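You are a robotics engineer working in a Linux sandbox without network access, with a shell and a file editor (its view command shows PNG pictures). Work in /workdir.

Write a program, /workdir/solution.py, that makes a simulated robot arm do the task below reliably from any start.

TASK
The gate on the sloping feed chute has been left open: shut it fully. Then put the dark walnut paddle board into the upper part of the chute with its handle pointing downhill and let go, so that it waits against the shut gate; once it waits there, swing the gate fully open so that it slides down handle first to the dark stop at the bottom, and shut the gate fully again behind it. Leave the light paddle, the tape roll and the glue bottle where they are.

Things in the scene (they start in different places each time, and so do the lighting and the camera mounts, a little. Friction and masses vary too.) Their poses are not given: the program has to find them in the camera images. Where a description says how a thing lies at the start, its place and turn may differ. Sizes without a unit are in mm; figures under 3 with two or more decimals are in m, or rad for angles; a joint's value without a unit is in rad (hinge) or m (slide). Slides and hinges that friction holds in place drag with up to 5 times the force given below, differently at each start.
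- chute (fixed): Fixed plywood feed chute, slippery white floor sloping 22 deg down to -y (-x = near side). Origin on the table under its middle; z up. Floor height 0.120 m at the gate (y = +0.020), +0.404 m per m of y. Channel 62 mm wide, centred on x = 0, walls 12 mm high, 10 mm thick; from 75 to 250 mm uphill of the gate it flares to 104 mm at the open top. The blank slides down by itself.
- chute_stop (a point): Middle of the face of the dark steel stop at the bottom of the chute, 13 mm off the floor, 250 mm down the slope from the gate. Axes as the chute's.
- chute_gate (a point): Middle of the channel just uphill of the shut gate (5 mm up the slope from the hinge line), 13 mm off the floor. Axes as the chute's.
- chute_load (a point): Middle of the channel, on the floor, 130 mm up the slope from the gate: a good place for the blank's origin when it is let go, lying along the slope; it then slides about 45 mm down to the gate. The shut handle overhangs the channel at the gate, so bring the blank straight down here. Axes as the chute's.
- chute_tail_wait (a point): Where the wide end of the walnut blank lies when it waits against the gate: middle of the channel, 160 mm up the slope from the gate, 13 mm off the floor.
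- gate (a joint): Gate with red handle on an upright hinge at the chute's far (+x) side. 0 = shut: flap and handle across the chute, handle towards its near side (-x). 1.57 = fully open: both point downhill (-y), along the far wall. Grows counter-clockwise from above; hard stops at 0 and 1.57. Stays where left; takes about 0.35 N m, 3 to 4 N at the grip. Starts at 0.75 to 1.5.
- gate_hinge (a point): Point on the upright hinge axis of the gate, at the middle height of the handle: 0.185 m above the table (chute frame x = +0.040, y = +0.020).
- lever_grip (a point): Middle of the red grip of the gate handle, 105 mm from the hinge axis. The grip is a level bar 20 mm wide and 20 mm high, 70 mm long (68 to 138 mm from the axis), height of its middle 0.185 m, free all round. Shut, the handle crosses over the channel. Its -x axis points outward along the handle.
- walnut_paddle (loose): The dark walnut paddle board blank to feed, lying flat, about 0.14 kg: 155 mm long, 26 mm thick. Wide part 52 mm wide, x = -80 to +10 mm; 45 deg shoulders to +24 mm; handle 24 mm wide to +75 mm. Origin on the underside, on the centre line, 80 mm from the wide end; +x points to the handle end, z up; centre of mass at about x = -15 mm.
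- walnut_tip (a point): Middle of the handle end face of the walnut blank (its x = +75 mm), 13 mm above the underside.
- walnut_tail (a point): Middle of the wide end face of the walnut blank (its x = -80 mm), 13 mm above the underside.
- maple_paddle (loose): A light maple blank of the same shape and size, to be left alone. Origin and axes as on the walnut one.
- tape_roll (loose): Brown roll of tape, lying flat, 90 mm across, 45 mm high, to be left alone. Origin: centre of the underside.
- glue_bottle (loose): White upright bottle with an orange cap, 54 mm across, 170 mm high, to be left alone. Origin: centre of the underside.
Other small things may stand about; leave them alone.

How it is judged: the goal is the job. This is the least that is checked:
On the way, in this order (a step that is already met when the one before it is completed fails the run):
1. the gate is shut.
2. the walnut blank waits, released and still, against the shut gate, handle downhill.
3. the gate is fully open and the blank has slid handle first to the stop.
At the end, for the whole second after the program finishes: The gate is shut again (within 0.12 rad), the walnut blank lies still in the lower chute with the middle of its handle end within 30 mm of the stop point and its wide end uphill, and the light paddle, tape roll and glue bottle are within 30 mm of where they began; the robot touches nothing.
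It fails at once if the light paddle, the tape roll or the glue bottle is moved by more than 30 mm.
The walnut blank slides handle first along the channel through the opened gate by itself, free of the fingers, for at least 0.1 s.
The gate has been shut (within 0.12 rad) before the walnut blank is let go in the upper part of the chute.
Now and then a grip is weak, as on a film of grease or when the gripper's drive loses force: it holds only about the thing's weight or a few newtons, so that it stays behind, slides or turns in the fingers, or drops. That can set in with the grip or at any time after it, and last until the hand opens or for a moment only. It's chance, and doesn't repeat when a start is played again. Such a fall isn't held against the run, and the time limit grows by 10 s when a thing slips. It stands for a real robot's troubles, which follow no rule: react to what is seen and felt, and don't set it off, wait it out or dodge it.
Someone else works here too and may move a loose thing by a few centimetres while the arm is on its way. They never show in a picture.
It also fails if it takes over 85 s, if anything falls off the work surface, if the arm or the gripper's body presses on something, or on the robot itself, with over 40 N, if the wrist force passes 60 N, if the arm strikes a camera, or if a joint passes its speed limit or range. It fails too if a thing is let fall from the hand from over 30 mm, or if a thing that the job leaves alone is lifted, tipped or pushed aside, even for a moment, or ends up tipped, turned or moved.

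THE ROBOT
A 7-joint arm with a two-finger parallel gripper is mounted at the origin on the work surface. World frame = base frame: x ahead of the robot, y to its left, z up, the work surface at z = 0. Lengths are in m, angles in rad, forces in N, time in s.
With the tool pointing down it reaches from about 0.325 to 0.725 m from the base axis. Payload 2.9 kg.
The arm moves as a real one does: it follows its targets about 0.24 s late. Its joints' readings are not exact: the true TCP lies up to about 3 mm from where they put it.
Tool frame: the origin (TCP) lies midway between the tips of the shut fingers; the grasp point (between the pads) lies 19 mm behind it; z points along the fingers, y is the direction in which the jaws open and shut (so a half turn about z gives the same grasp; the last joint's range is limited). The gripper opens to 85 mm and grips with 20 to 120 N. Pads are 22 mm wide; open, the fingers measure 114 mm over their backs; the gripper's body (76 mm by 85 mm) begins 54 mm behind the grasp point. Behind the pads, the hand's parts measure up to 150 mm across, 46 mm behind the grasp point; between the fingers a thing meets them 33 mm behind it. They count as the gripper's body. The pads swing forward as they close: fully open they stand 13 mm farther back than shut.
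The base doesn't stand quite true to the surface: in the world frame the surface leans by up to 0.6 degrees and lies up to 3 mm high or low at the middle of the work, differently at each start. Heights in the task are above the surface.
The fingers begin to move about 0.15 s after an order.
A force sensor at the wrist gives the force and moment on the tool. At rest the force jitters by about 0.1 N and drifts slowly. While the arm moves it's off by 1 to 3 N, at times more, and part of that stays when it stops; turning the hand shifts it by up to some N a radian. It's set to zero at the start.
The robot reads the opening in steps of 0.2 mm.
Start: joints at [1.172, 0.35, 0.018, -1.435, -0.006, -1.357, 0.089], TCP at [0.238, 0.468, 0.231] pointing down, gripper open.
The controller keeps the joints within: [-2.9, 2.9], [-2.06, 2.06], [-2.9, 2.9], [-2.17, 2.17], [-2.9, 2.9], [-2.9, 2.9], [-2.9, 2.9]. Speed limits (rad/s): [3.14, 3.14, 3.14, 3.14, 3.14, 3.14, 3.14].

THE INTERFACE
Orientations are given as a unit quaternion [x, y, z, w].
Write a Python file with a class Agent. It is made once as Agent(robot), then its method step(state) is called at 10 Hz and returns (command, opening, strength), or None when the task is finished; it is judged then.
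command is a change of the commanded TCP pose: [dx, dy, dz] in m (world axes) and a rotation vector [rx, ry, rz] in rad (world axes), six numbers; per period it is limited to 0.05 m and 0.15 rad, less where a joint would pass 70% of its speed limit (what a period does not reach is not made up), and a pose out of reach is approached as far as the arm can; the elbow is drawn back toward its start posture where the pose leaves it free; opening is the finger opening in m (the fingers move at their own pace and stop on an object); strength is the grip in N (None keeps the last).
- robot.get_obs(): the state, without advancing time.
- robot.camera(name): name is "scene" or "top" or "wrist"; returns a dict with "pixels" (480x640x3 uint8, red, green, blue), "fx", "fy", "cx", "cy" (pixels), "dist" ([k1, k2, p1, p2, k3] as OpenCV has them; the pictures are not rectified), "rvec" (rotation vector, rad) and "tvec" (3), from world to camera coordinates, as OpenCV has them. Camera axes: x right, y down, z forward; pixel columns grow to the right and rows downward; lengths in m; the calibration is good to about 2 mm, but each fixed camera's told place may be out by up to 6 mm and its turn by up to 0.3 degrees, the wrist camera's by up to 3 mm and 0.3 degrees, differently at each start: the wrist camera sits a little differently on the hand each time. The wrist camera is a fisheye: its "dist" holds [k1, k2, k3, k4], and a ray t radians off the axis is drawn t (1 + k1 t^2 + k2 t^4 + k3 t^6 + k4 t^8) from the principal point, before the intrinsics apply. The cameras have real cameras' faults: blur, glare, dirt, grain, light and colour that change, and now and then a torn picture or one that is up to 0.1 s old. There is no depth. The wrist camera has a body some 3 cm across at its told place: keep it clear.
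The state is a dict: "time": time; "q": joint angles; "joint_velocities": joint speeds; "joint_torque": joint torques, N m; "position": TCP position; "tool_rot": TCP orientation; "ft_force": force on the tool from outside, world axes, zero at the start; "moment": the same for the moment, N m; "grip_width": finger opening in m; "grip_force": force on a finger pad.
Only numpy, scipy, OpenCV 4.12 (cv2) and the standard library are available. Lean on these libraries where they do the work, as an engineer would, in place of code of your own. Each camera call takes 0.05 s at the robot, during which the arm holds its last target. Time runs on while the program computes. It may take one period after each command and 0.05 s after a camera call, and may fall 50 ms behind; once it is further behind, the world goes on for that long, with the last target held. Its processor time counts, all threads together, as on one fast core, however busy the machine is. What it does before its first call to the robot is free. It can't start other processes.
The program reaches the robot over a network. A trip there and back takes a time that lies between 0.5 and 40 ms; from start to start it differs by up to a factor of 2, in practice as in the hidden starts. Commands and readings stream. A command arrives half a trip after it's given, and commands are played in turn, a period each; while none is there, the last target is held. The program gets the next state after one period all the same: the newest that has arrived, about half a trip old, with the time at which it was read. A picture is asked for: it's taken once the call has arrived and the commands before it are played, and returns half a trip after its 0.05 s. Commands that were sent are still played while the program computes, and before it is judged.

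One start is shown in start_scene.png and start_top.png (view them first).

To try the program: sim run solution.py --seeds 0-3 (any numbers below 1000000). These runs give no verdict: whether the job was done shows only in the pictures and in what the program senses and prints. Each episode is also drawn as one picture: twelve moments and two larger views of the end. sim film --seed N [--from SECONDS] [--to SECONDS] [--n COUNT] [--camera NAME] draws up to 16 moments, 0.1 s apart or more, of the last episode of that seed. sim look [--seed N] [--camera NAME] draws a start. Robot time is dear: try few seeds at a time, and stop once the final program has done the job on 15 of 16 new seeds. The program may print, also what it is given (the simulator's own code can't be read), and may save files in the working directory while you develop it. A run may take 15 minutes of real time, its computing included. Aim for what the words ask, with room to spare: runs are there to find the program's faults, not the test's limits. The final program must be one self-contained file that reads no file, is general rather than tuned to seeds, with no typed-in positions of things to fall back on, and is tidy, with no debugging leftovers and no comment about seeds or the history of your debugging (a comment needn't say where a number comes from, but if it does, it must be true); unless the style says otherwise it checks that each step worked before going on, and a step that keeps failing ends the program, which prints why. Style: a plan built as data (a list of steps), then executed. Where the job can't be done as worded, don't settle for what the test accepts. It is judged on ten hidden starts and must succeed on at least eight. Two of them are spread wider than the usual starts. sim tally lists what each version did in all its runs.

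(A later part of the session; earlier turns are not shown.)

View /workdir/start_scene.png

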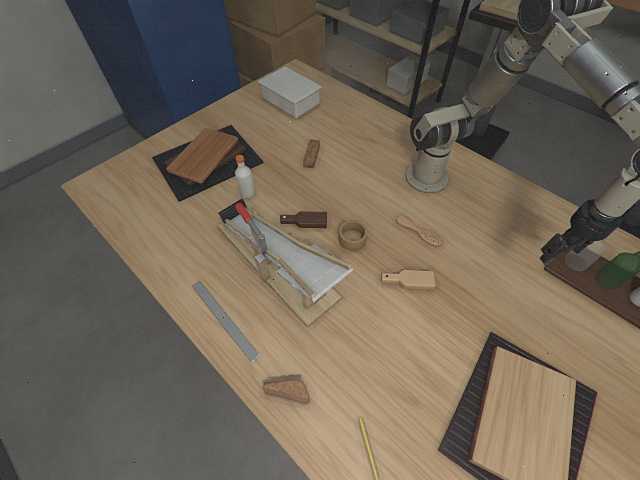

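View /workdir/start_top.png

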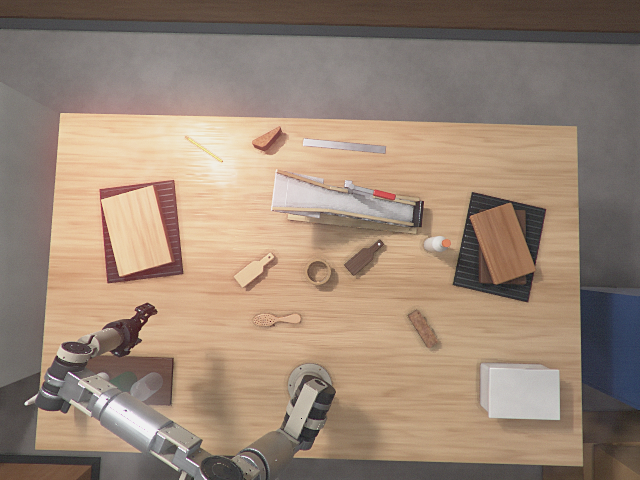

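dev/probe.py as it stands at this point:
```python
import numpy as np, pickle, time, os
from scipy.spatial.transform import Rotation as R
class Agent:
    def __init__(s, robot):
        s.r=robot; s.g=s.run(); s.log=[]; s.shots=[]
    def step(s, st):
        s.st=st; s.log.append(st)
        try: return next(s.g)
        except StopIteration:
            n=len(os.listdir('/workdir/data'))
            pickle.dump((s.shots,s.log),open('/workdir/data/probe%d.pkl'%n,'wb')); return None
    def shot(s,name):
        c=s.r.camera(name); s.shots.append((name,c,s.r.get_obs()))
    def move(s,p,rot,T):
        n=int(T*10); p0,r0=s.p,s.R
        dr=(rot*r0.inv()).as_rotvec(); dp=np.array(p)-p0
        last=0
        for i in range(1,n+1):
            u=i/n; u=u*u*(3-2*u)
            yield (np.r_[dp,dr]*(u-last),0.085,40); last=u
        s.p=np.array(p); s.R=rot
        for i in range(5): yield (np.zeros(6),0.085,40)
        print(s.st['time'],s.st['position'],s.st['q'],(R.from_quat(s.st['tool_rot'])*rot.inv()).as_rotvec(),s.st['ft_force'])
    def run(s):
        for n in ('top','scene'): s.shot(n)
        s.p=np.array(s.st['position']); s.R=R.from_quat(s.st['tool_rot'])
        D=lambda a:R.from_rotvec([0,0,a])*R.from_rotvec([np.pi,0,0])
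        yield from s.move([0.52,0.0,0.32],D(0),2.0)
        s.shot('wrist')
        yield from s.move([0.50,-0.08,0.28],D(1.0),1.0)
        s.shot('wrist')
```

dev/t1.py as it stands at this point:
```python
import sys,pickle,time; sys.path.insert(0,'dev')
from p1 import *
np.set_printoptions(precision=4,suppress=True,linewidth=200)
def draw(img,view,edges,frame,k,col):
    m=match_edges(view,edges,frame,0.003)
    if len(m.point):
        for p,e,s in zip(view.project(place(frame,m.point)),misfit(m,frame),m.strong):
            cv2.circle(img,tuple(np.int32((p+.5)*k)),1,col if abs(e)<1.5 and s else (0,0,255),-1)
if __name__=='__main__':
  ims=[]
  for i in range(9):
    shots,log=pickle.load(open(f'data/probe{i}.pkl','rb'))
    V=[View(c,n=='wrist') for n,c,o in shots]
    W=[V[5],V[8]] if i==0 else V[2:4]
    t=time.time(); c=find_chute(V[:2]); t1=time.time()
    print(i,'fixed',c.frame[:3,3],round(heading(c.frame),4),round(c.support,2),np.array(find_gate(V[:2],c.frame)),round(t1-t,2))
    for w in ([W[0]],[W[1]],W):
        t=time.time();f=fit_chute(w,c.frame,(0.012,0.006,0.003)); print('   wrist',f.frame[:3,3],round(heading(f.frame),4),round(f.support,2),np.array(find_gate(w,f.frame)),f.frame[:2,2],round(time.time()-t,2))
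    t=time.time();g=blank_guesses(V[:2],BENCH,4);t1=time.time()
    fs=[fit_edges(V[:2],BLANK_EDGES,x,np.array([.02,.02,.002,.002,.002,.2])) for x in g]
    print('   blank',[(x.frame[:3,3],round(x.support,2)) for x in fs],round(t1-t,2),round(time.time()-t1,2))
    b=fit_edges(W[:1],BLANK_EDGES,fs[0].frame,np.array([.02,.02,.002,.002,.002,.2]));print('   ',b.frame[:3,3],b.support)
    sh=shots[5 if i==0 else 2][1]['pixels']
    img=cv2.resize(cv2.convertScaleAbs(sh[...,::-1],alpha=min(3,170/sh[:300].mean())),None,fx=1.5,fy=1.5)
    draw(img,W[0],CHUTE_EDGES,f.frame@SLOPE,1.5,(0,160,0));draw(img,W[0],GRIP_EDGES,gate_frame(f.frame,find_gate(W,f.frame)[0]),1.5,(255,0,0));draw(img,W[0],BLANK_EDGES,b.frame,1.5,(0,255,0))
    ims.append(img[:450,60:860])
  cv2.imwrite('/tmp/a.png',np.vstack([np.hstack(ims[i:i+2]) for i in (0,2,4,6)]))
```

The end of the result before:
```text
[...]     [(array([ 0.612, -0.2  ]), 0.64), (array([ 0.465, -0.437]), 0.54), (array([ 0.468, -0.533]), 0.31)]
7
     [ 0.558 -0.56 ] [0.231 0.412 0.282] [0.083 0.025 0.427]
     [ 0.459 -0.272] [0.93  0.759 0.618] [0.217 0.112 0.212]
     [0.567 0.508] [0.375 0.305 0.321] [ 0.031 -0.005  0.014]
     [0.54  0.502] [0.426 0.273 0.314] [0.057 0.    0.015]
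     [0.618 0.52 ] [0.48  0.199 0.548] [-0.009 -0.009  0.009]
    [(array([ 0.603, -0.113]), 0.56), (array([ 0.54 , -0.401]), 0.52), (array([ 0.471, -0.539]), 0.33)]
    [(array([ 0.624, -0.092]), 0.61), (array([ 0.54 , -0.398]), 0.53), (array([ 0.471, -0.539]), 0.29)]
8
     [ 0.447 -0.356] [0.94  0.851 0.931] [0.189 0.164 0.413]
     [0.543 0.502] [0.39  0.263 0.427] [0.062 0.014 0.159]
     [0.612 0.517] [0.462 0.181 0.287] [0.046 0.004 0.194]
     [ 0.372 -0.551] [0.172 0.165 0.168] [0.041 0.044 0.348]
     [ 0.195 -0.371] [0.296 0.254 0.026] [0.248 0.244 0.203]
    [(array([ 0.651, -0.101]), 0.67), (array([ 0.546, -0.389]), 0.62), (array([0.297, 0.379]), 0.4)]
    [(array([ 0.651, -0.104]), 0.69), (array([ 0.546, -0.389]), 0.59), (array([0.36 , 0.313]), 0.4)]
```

```bash
cd /workdir; cat > dev/p2.py <<'E'


def blank_fit(views, guess, doubt):
    """The blank fitted near a guess, rated by how much it looks like the blank."""
    fit = fit_edges(views, BLANK_EDGES, guess, doubt)
    return Fit(fit.frame, fit.support * np.mean([walnut_likeness(view, fit.frame) for view in views]))


def best_fit(fits):
    return max(fits, key=lambda fit: fit.support)


LYING = np.array([0.02, 0.02, 0.002, 0.003, 0.003, 0.2])    # doubt about a blank that lies flat on a known surface


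def blanks_on_bench(views):
    """Likely poses of the blank on the table, best first. Each camera is fitted alone, as they differ a little."""
    found = []
    for guess in blank_guesses(views, BENCH, 8):
        fits = [blank_fit([view], guess, LYING) for view in views]
        found.append(Fit(best_fit(fits).frame, np.mean([fit.support for fit in fits])))
    return sorted(found, key=lambda fit: -fit.support)


def blank_near(views, frame, radius):
    """The blank lying on the xy plane of a pose, within about `radius` of its origin."""
    area = Area(frame, radius + 0.06, radius + 0.06, 0.003)
    guesses = blank_guesses(views, area, 2)
    return best_fit(blank_fit(views, guess @ turn(z=flip), LYING) for guess in guesses for flip in (0, np.pi))


def find_bottle(views, grip):
    """Foot of the glue bottle, from its orange cap: the best such patch that is not the gate's grip."""
    height = BOTTLE_HEIGHT - 0.007
    score = sum(np.sqrt(np.minimum(2 * BENCH.spots(view, RED, height, 0.013),
                                   BENCH.spots(view, WOOD, height, 0.013)).clip(0)) for view in views)
    feet = [BENCH.frame_at(*spot)[:3, 3] for spot in peaks(score, 6, 25)]
    return next(foot for foot in feet if np.linalg.norm((foot - grip)[:2]) > 0.08)


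def find_tape(views):
    """Foot of the tape roll: the centre of the best ring of edges."""
    y, x = np.mgrid[-18:19, -18:19] * BENCH.cell
    band = np.abs(np.hypot(x, y) - TAPE_RADIUS + 0.006) < 0.009
    bearing = 2 * np.arctan2(y, x)
    score = 0
    for view in views:
        image = BENCH.image(view, DARK, TAPE_HEIGHT)
        dx, dy = cv2.Sobel(image, -1, 1, 0), cv2.Sobel(image, -1, 0, 1)
        energy = dx ** 2 + dy ** 2 + 0.15 ** 2
        score += (cv2.filter2D((dx ** 2 - dy ** 2) / energy, -1, band * np.cos(bearing))
                  + cv2.filter2D(2 * dx * dy / energy, -1, band * np.sin(bearing)))
    return BENCH.frame_at(*peaks(score, 1, 15)[0])[:3, 3]


# ---------------------------------------------------------------- the hand and what is in its way

DOWN = turn(x=np.pi)
WRIST_CAMERA_BOX = (0.035, -0.022, -0.170), (0.092, 0.022, -0.122)


def hand_boxes(opening):
    """Opposite corners, in the tool frame, of boxes around the gripper's parts."""
    gap = opening / 2
    boxes = [((-0.038, -0.043, -0.115), (0.038, 0.043, -0.073))]
    for side in (-1, 1):
        boxes += [((-0.012, side * gap, -0.050), (0.012, side * (gap + 0.015), 0)),
                  ((-0.020, side * 0.005, -0.110), (0.020, side * (gap + 0.033), -0.050))]
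    return np.sort(boxes, axis=1)


def clearance(tool, opening, points):
    """Least distance from the hand, its camera and the wrist to any of the points."""
    wrist = (-0.046, -0.046, -0.300), (0.046, 0.046, -0.115)
    boxes = np.concatenate([hand_boxes(opening), [wrist, WRIST_CAMERA_BOX]])
    local = place(inverse(tool), points)[:, None]
    beyond = np.maximum(boxes[:, 0] - local, local - boxes[:, 1])
    return (np.linalg.norm(beyond.clip(0), axis=2) + beyond.max(2).clip(max=0)).min()


def columns(tops):
    """Points on upright lines from the given tops down to the table."""
    return np.vstack([np.c_[np.tile(top[:2], (len(zs), 1)), zs]
                      for top in tops for zs in [np.arange(top[2], 0, -0.02)]])


def circle(foot, radius, height):
    angles = np.linspace(0, 2 * np.pi, 24, endpoint=False)
    return foot + np.c_[radius * np.cos(angles), radius * np.sin(angles), np.full(24, height)]


def chute_outline(chute):
    """Points along the tops of the chute's sides, ends, hinge post and shut handle."""
    stations = np.linspace(-0.26, 0.26, 44)
    sides = [(side * (half_channel(s) + 0.010), s, WALL_HEIGHT) for s in stations for side in (-1, 1)]
    ends = np.vstack([lattice(np.linspace(-0.06, 0.06, 11), (SLOPE_END,), (0,)),
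                      lattice(np.linspace(-0.045, 0.045, 8), (-SLOPE_END - 0.015, -SLOPE_END), (0.035,))])
    handle = lattice(np.linspace(-GRIP_SPAN[1], 0.03, 15), (-0.01, 0.01), (0.012,))
    return np.vstack([place(chute @ SLOPE, np.vstack([sides, ends])), place(chute @ HINGE, handle)])


def wrapped(angle):
    return (angle + np.pi) % (2 * np.pi) - np.pi


def wrist_turn(tool):
    """Roughly the last joint's angle for a tool pose that points down."""
    return wrapped(np.arctan2(tool[1, 3], tool[0, 3]) - heading(tool))


# ---------------------------------------------------------------- motion

class Trouble(Exception):
    """A step did not work; the message says why."""


PERIOD = 0.1
SAFE_HEIGHT = 0.275


class Arm:
    """Motion primitives. Each is a generator that yields one command per period."""

    def __init__(self, robot):
        self.robot = robot
        self.state = None
        self.target = None                      # where the arm will come to rest, as its own readings go
        self.opening, self.strength = 0.085, 60.0

    def sense(self, state):
        self.state = state
        self.tool = pose(state['position'], Rotation.from_quat(state['tool_rot']).as_rotvec())
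        self.force = np.array(state['ft_force'])
        self.width = state['grip_width']
        if self.target is None:
            self.target = self.tool

    def look(self, name):
        view = View(self.robot.camera(name), fisheye=name == 'wrist')
        if name == 'wrist':
            for low, high in hand_boxes(self.width):
                view.hide(place(self.tool, lattice(*zip(low - 0.002, high + 0.002))))
        return view

    def aim(self, target):
        delta, self.target = difference(self.target, target), target
        yield delta, self.opening, self.strength

    def wait(self, seconds):
        for _ in range(round(seconds / PERIOD)):
            yield from self.aim(self.target)

    def follow(self, poses, limit=20.0, watch=None):
        """Pass through poses, one a period; back off from an unexpected contact."""
        rest = self.force
        passed = deque([self.target] * 6, 6)
        for target in poses:
            yield from self.aim(target)
            passed.append(target)
            if np.linalg.norm(self.force - rest) > limit:
                yield from self.glide(passed[0], 0.2)
                raise Trouble('the hand met something unexpected')
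            if watch:
                watch()

    def glide(self, goal, seconds):
        for target in self.line(goal, seconds):
            yield from self.aim(target)

    def line(self, goal, seconds):
        """Eased straight path; the hand turns the way that keeps the last joint within its range."""
        start = self.target
        spin = self.spin_to(goal)
        rest = difference(moved(start, np.r_[0, 0, 0, 0, 0, spin]), goal)
        return [moved(moved(start, np.r_[0, 0, 0, 0, 0, share * spin]), share * rest) for share in eased(seconds)]

    def spin_to(self, goal):
        sweep = np.arctan2(goal[1, 3], goal[0, 3]) - np.arctan2(self.target[1, 3], self.target[0, 3])
        return sweep - wrist_turn(goal) + wrist_turn(self.target)

    def move(self, goal, speed=0.28, limit=20.0, watch=None):
        delta = difference(self.target, goal)
        distance, angle = np.linalg.norm(delta[:3]), max(np.linalg.norm(delta[3:]), abs(self.spin_to(goal)))
        seconds = max(distance / speed, angle / 0.85, 2 * np.sqrt(distance), 0.2)
        yield from self.follow(self.line(goal, seconds), limit, watch)

    def rise(self, watch=None):
        if self.target[2, 3] < SAFE_HEIGHT - 0.03:
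            yield from self.move(shift(z=SAFE_HEIGHT - self.target[2, 3]) @ self.target, watch=watch)

    def travel(self, goal, watch=None):
        """Up, across above everything, and down."""
        yield from self.rise(watch)
        above = shift(z=SAFE_HEIGHT - goal[2, 3]) @ goal if goal[2, 3] < SAFE_HEIGHT - 0.03 else goal
        yield from self.move(above, watch=watch)
        if above is not goal:
            yield from self.wait(0.2)
            yield from self.move(goal, speed=0.2, watch=watch)

    def settle(self):
        """Wait for the arm to catch up, then take out what is left of its error."""
        goal = self.target
        yield from self.wait(0.5)
        for _ in range(2):
            error = difference(self.tool, goal)
            if np.linalg.norm(error[:3]) < 0.0015 and np.linalg.norm(error[3:]) < 0.01:
                break
            self.target = self.tool
            yield from self.aim(goal)
            yield from self.wait(0.4)

    def grip(self, opening, strength):
        """Work the fingers and wait until they stand."""
        self.opening, self.strength = opening, strength
        yield from self.wait(0.3)
        for _ in range(15):
            width = self.width
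            yield from self.wait(PERIOD)
            if abs(self.width - width) < 0.0003:
                break


def eased(seconds):
    shares = np.linspace(0, 1, int(np.ceil(seconds / PERIOD)) + 1)[1:]
    return shares ** 2 * (3 - 2 * shares)


# ---------------------------------------------------------------- the job

FORK_OPENING = 0.036            # the fingers straddle the grip loosely, so the hinge guides the handle
FORK_PLAY = (FORK_OPENING - 0.020) / 2
FORK_RADIUS, FORK_DEPTH, FORK_HOVER = 0.115, 0.018, 0.070
GATE_TOLERANCE = 0.06

PICK_OPENING, GRIP_STRENGTH = 0.072, 80.0
GRASP_HEIGHT = 0.007            # of the TCP above the blank's underside; the pads then end level with the walls
PICK_HOVER = 0.055
LOAD = SLOPE @ shift(y=0.130) @ turn(z=-np.pi / 2)
SEEN = 0.45                     # least rating for a sighting of the blank


class Job:
    """What is known of the scene, and the actions and checks that the plan is made of."""

    def __init__(self, arm):
        self.arm = arm
        self.chute = self.gate = self.blank = self.in_hand = None
        self.bystanders = None

    def say(self, text):
        print(f"{self.arm.state['time']:5.1f} s  {text}")

    # The chute and its gate

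    def survey(self):
        fixed = [self.arm.look('top'), self.arm.look('scene')]
        rough = find_chute(fixed)
        if rough.support < 0.5:
            raise Trouble('the chute is not seen by the fixed cameras')
        self.chute = rough.frame
        self.gate, _ = find_gate(fixed, self.chute)
        bottle = find_bottle(fixed, self.fork(self.gate)[:3, 3])
        self.bystanders = np.vstack([circle(bottle, BOTTLE_RADIUS, BOTTLE_HEIGHT),
                                     circle(find_tape(fixed), TAPE_RADIUS, TAPE_HEIGHT)])
        self.sightings = blanks_on_bench(fixed)
        self.arm.opening = FORK_OPENING
        yield from self.arm.travel(self.chute @ shift(-0.085, 0.01, 0.30) @ DOWN)
        yield from self.arm.settle()
        self.overview = self.arm.look('wrist')
        close = fit_chute([self.overview], self.chute, (0.015, 0.006, 0.003))
        if close.support < 0.6:
            raise Trouble('the chute is not seen by the wrist camera')
        self.chute = close.frame
        self.see_gate([self.overview])

    def see_gate(self, views):
        angle, support = find_gate(views, self.chute)
        if support < 0.5:
            raise Trouble('the gate handle is not seen')
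        self.gate = angle

    def fork(self, angle, aside=0.0, above=-FORK_DEPTH):
        """Tool pose over the grip, with the camera on the hinge side."""
        return gate_frame(self.chute, angle) @ shift(-FORK_RADIUS, -aside, above) @ DOWN

    def swing(self, goal):
        """Push the handle round to one of its stops, and feel for the stop."""
        arm, way = self.arm, 1 if goal == GATE_OPEN else -1
        arm.opening, arm.strength = FORK_OPENING, 100.0
        yield from arm.travel(self.fork(self.gate, above=FORK_HOVER))
        yield from arm.settle()
        self.see_gate([arm.look('wrist')])
        yield from arm.move(self.fork(self.gate, above=0.02))
        yield from arm.move(self.fork(self.gate), speed=0.05, limit=10)
        yield from arm.wait(0.3)

        rest, pushes = arm.force, []

        def feel():
            pushes.append((arm.force - rest) @ arm.tool[:3, 1] * -way)

        start, angle = self.gate - way * FORK_PLAY / FORK_RADIUS, goal - way * 0.06
        if way * (angle - start) <= 0:
            angle = start
        arc = start + (angle - start) * eased(0.6 + abs(angle - start) / 0.8)
        yield from arm.follow([self.fork(a, way * FORK_PLAY) for a in arc], 40, feel)
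        drag = max(np.median(pushes[len(pushes) // 2:]), 3.0)
        while pushes[-1] < drag + 7 and way * (angle - goal) < 0.2:
            angle += way * 0.012
            yield from arm.aim(self.fork(angle, way * FORK_PLAY))
            feel()
        self.gate = goal
        yield from arm.glide(self.fork(goal), 0.4)
        yield from arm.wait(0.2)
        yield from arm.move(self.fork(goal, above=FORK_HOVER), limit=40)

    def check_gate(self, goal):
        yield from self.arm.wait(0.4)
        self.see_gate([self.arm.look('wrist')])
        self.say(f'gate at {self.gate:.3f} rad')
        if abs(self.gate - goal) > GATE_TOLERANCE:
            raise Trouble(f'the gate stands at {self.gate:.2f} rad, not at {goal:.2f}')

    # The blank

    def choose_grasp(self):
        """Tool pose in the blank's frame: near its balance point, with as much room for the hand as can be had."""
        obstacles = columns(np.vstack([self.bystanders, chute_outline(self.chute)]))
        obstacles = obstacles[np.linalg.norm(obstacles[:, :2] - self.blank[:2, 3], axis=1) < 0.25]
        options = []
        for flip, offset, lean in product((0, np.pi), (0, -0.012, 0.010, -0.025), (0, -0.2, 0.2, -0.35, 0.35)):
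            grasp = (shift(BLANK_BALANCE + offset, 0, GRASP_HEIGHT + 0.012) @ turn(y=lean) @ shift(z=-0.012)
                     @ turn(z=flip) @ DOWN)
            tool = self.blank @ grasp
            if abs(wrist_turn(tool)) < 2.6:
                room = clearance(tool, PICK_OPENING, obstacles) if len(obstacles) else np.inf
                cost = 0.2 * abs(offset) + 0.02 * abs(lean) + 0.001 * abs(wrist_turn(tool))
                options.append((min(room, 0.02) - cost, grasp))
        return max(options, key=lambda option: option[0])[1]

    def locate(self):
        sighting = self.sightings[0]
        if sighting.support < SEEN:
            raise Trouble('the walnut blank is not seen')
        self.blank = sighting.frame
        yield from ()

    def see_blank(self):
        """Update the blank's pose from the wrist camera; returns how far it has moved."""
        view = self.arm.look('wrist')
        fit = blank_fit([view], self.blank, LYING)
        if fit.support < 0.7:
            fit = best_fit([fit, blank_near([view], self.blank, 0.09)])
        if fit.support < SEEN:
            raise Trouble('the blank is not where it was seen')
        change = difference(self.blank, fit.frame)
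        self.blank = fit.frame
        return np.linalg.norm(change[:2]) + 0.05 * np.linalg.norm(change[3:])

    def pick(self):
        arm = self.arm
        arm.opening, arm.strength = PICK_OPENING, GRIP_STRENGTH
        grasp = self.choose_grasp()
        yield from arm.travel(shift(z=PICK_HOVER + 0.06) @ self.blank @ grasp)
        for _ in range(4):
            yield from arm.settle()
            if self.see_blank() < 0.004 and arm.target[2, 3] < self.blank[2, 3] + PICK_HOVER + 0.02:
                break
            grasp = self.choose_grasp()
            yield from arm.move(shift(z=PICK_HOVER) @ self.blank @ grasp, speed=0.15)
        else:
            raise Trouble('the blank does not lie still')
        yield from arm.move(self.blank @ grasp, speed=0.05, limit=8)
        yield from arm.wait(0.3)
        yield from arm.grip(0.0, GRIP_STRENGTH)
        self.in_hand = inverse(arm.tool) @ self.blank
        self.in_hand = inverse(grasp)
        self.feel_blank()
        yield from arm.move(shift(z=0.03) @ arm.target, watch=self.feel_blank)

    def feel_blank(self):
        if abs(self.arm.width - BLANK_WIDTH) > 0.005:
            raise Trouble(f'the blank is not in the hand (opening {1000 * self.arm.width:.0f} mm)')

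    def check_held(self):
        yield from self.arm.wait(0.3)
        view = self.arm.look('wrist')
        fit = blank_fit([view], self.arm.tool @ self.in_hand, np.array([0.01, 0.002, 0.005, 0.005, 0.2, 0.01]))
        self.say(f'in hand {fit.support:.2f} {difference(self.in_hand, inverse(self.arm.tool) @ fit.frame)}')

    def carry(self):
        yield from self.arm.travel(shift(z=0.03) @ self.chute @ LOAD @ inverse(self.in_hand), self.feel_blank)
        yield from self.arm.settle()

    def lay(self):
        arm = self.arm
        goal = self.chute @ LOAD @ inverse(self.in_hand)
        yield from arm.move(shift(z=0.008) @ goal, speed=0.05, limit=8, watch=self.feel_blank)
        yield from arm.wait(0.3)
        rest = arm.force
        for height in np.arange(0.007, -0.007, -0.001):
            yield from arm.aim(shift(z=height) @ goal)
            if arm.force[2] - rest[2] > 2.5:
                break
        yield from arm.aim(shift(z=0.002) @ arm.target)
        yield from arm.grip(BLANK_WIDTH + 0.012, 20.0)
        yield from arm.wait(0.3)
        yield from arm.move(arm.target @ shift(z=-0.04))

    def check_blank(self, station, where):
        """The blank lies in the channel, handle downhill, with its tip `station` up the slope from the gate."""
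        slope = self.chute @ SLOPE
        expected = slope @ shift(y=station + BLANK_TIP) @ turn(z=-np.pi / 2)
        for _ in range(3):
            views = [self.arm.look('wrist')]
            fit = best_fit(blank_fit(views, expected @ shift(y=-0.06 * a) @ turn(z=a), LYING) for a in (0, -0.1, 0.1))
            tip = place(inverse(slope) @ fit.frame, (BLANK_TIP, 0, 0))
            self.say(f'{where} {fit.support:.2f} {tip}')
            if fit.support > SEEN and abs(tip[1] - station) < 0.012:
                return
            yield from self.arm.wait(0.5)
        raise Trouble(f'the blank is not seen {where}')

    def check_waiting(self):
        self.arm.opening = FORK_OPENING
        yield from self.arm.travel(self.fork(GATE_SHUT, above=FORK_HOVER))
        yield from self.check_gate(GATE_SHUT)
        yield from self.check_blank(0.005, 'at the gate')

    def check_delivered(self):
        yield from self.check_gate(GATE_OPEN)
        yield from self.check_blank(-SLOPE_END, 'at the stop')


Step = namedtuple('Step', 'name action check')
PLAN = [
    Step('survey', Job.survey, None),
    Step('shut', lambda job: job.swing(GATE_SHUT), lambda job: job.check_gate(GATE_SHUT)),
    Step('locate', Job.locate, None),
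    Step('pick', Job.pick, Job.check_held),
    Step('carry', Job.carry, Job.check_held),
    Step('lay', Job.lay, Job.check_waiting),
    Step('open', lambda job: job.swing(GATE_OPEN), Job.check_delivered),
    Step('shut again', lambda job: job.swing(GATE_SHUT), lambda job: job.check_gate(GATE_SHUT)),
]


class Agent:
    def __init__(self, robot):
        self.arm = Arm(robot)
        self.job = Job(self.arm)
        self.commands = self.execute(PLAN)

    def step(self, state):
        self.arm.sense(state)
        return next(self.commands, None)

    def execute(self, plan):
        for step in plan:
            self.job.say(step.name)
            try:
                yield from step.action(self.job)
                if step.check:
                    yield from step.check(self.job)
            except Trouble as trouble:
                self.job.say(f'stopped: {trouble}')
                return
E
cat > dev/hook.py <<'E'


import pickle as _pk, os as _os, sys as _sys
np.set_printoptions(precision=4,suppress=True,linewidth=200)
_Agent=Agent
class _Spy:
    def __init__(s,r,a): s.r=r; s.a=a
    def camera(s,n):
        c=s.r.camera(n); s.a.shots.append((n,c,s.a.arm.state,_sys._getframe(2).f_code.co_name)); return c
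    def get_obs(s): return s.r.get_obs()
class Agent(_Agent):
    def __init__(s,robot):
        s.shots=[]; s.log=[]; super().__init__(_Spy(robot,s))
    def step(s,st):
        try: out=super().step(st)
        except Exception:
            import traceback; traceback.print_exc(file=_sys.stdout); out=None
        s.log.append((st,s.arm.target,s.arm.opening))
        if out is None or st['time']>84.0 and not hasattr(s,'dumped'):
            s.dumped=1
            n=len(_os.listdir('/workdir/data')); j=s.job
            _pk.dump((s.shots,s.log,j.chute),open('/workdir/data/run%d.pkl'%n,'wb')); print('saved run%d'%n)
        return out
E
cat > dev/go.sh <<'E'
#!/bin/bash
cd /workdir; cat dev/p1.py dev/p2.py > solution.py; cat solution.py dev/hook.py $2 > dev/try.py; sim run dev/try.py --seeds $1
E
chmod +x dev/go.sh; dev/go.sh 0
```

```text
seed 0: ran (50.91 s, 1.26 s of it while the program computed)
  peaks (forces smoothed over 0.04 s; joint_speed as a share of its limit): {'wrist_N': 24.51, 'joint_speed': 0.4}
  printed:
      0.0 s  survey
      4.3 s  shut
     13.6 s  gate at 0.028 rad
     13.6 s  locate
     13.6 s  pick
     21.3 s  in hand 0.18 [-0.0047  0.0004 -0.0008 -0.0004 -0.0327 -0.0051]
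     21.3 s  carry
     25.0 s  in hand 0.07 [-0.0024 -0.      0.0011  0.0005 -0.0854 -0.0025]
     25.0 s  lay
     31.3 s  gate at 0.027 rad
     31.3 s  at the gate 0.55 [-0.0005  0.012  -0.0018]
     31.3 s  open
     40.2 s  gate at 1.569 rad
     40.2 s  at the stop 1.00 [-0.0043 -0.2565 -0.0017]
     40.2 s  shut again
     49.5 s  gate at 0.029 rad
    saved run9
seed 0 drawn, picture: /workdir/pics/film_10_0.png
1 run
```

View /workdir/pics/film_10_0.png

```bash
cd /workdir; cat > dev/show.py <<'E'
import sys,pickle; sys.path.insert(0,'.')
from solution import *
np.set_printoptions(precision=4,suppress=True,linewidth=200)
def load(n): return pickle.load(open(f'data/run{n}.pkl','rb'))
def tool(st): return pose(st['position'],Rotation.from_quat(st['tool_rot']).as_rotvec())
def view(shot):
    n,c,st,_=shot
    class Rb:
        def camera(s,n): return c
    a=Arm(Rb()); a.sense(st); return a.look(n)
def img(shot):
    n,c,st,why=shot; p=c['pixels'][...,::-1]; im=cv2.convertScaleAbs(p,alpha=min(3,150/p[:300].mean()))
    cv2.drawContours(im,cv2.findContours(1-view(shot).clear,cv2.RETR_LIST,cv2.CHAIN_APPROX_NONE)[0],-1,(255,255,0),1)
    cv2.putText(im,f"{st['time']:.1f} {why}",(5,20),0,.6,(0,255,255),2); return im
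def sheet(ims,w=3):
    while len(ims)%w: ims.append(ims[0]*0)
    cv2.imwrite('/tmp/a.png',np.vstack([np.hstack(ims[i:i+w]) for i in range(0,len(ims),w)]))
if __name__=='__main__':
    shots,log,chute=load(sys.argv[1])
    a,b=map(float,sys.argv[3:5])
    if sys.argv[2]=='img': sheet([img(s) for s in shots if a<=s[2]['time']<=b][:12])
    else:
        for st,tg,op in log:
            if a<=st['time']<=b:
                T=tool(st); p=place(inverse(chute@HINGE),T[:3,3]); q=place(inverse(chute@HINGE),tg[:3,3])
                print(f"{st['time']:.1f}",T[:3,3],(1000*(tg-T)[:3,3]).round(1),'ang %.3f cmd %.3f'%(np.arctan2(-p[1],-p[0]),np.arctan2(-q[1],-q[0])),'Ftool',(st['ft_force']@T[:3,:3]).round(1),'w %.1f f %.0f'%(st['grip_width']*1000,st['grip_force']))
E
python3 dev/show.py 9 img 3 42; python3 dev/show.py 9 log 6 13;  python3 dev/show.py 9 log 17 29; python3 dev/show.py 9 log 34 39
```

View /tmp/a.png

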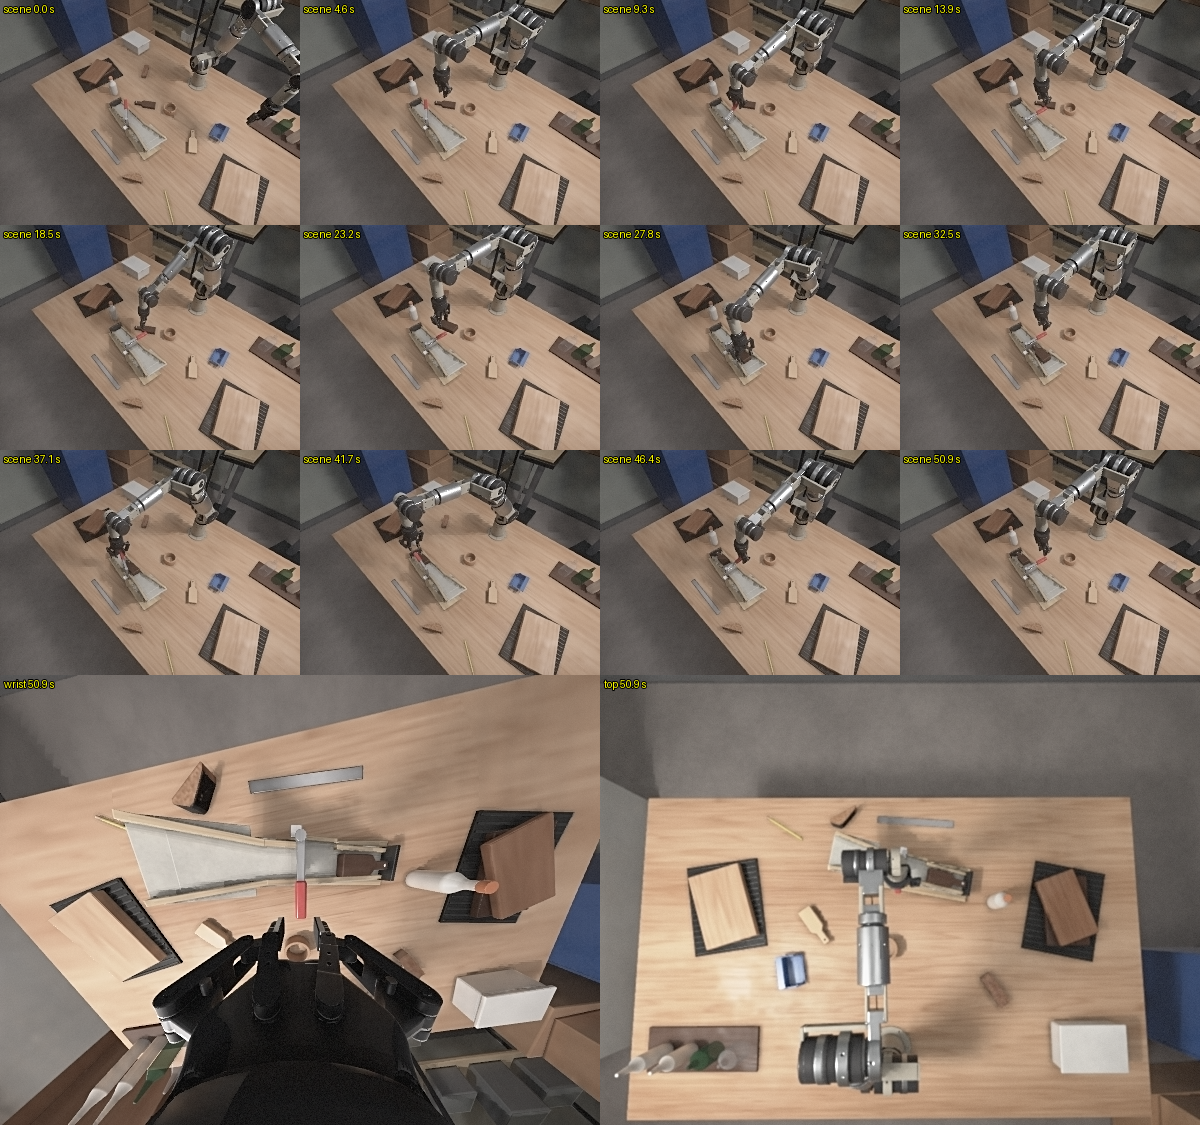

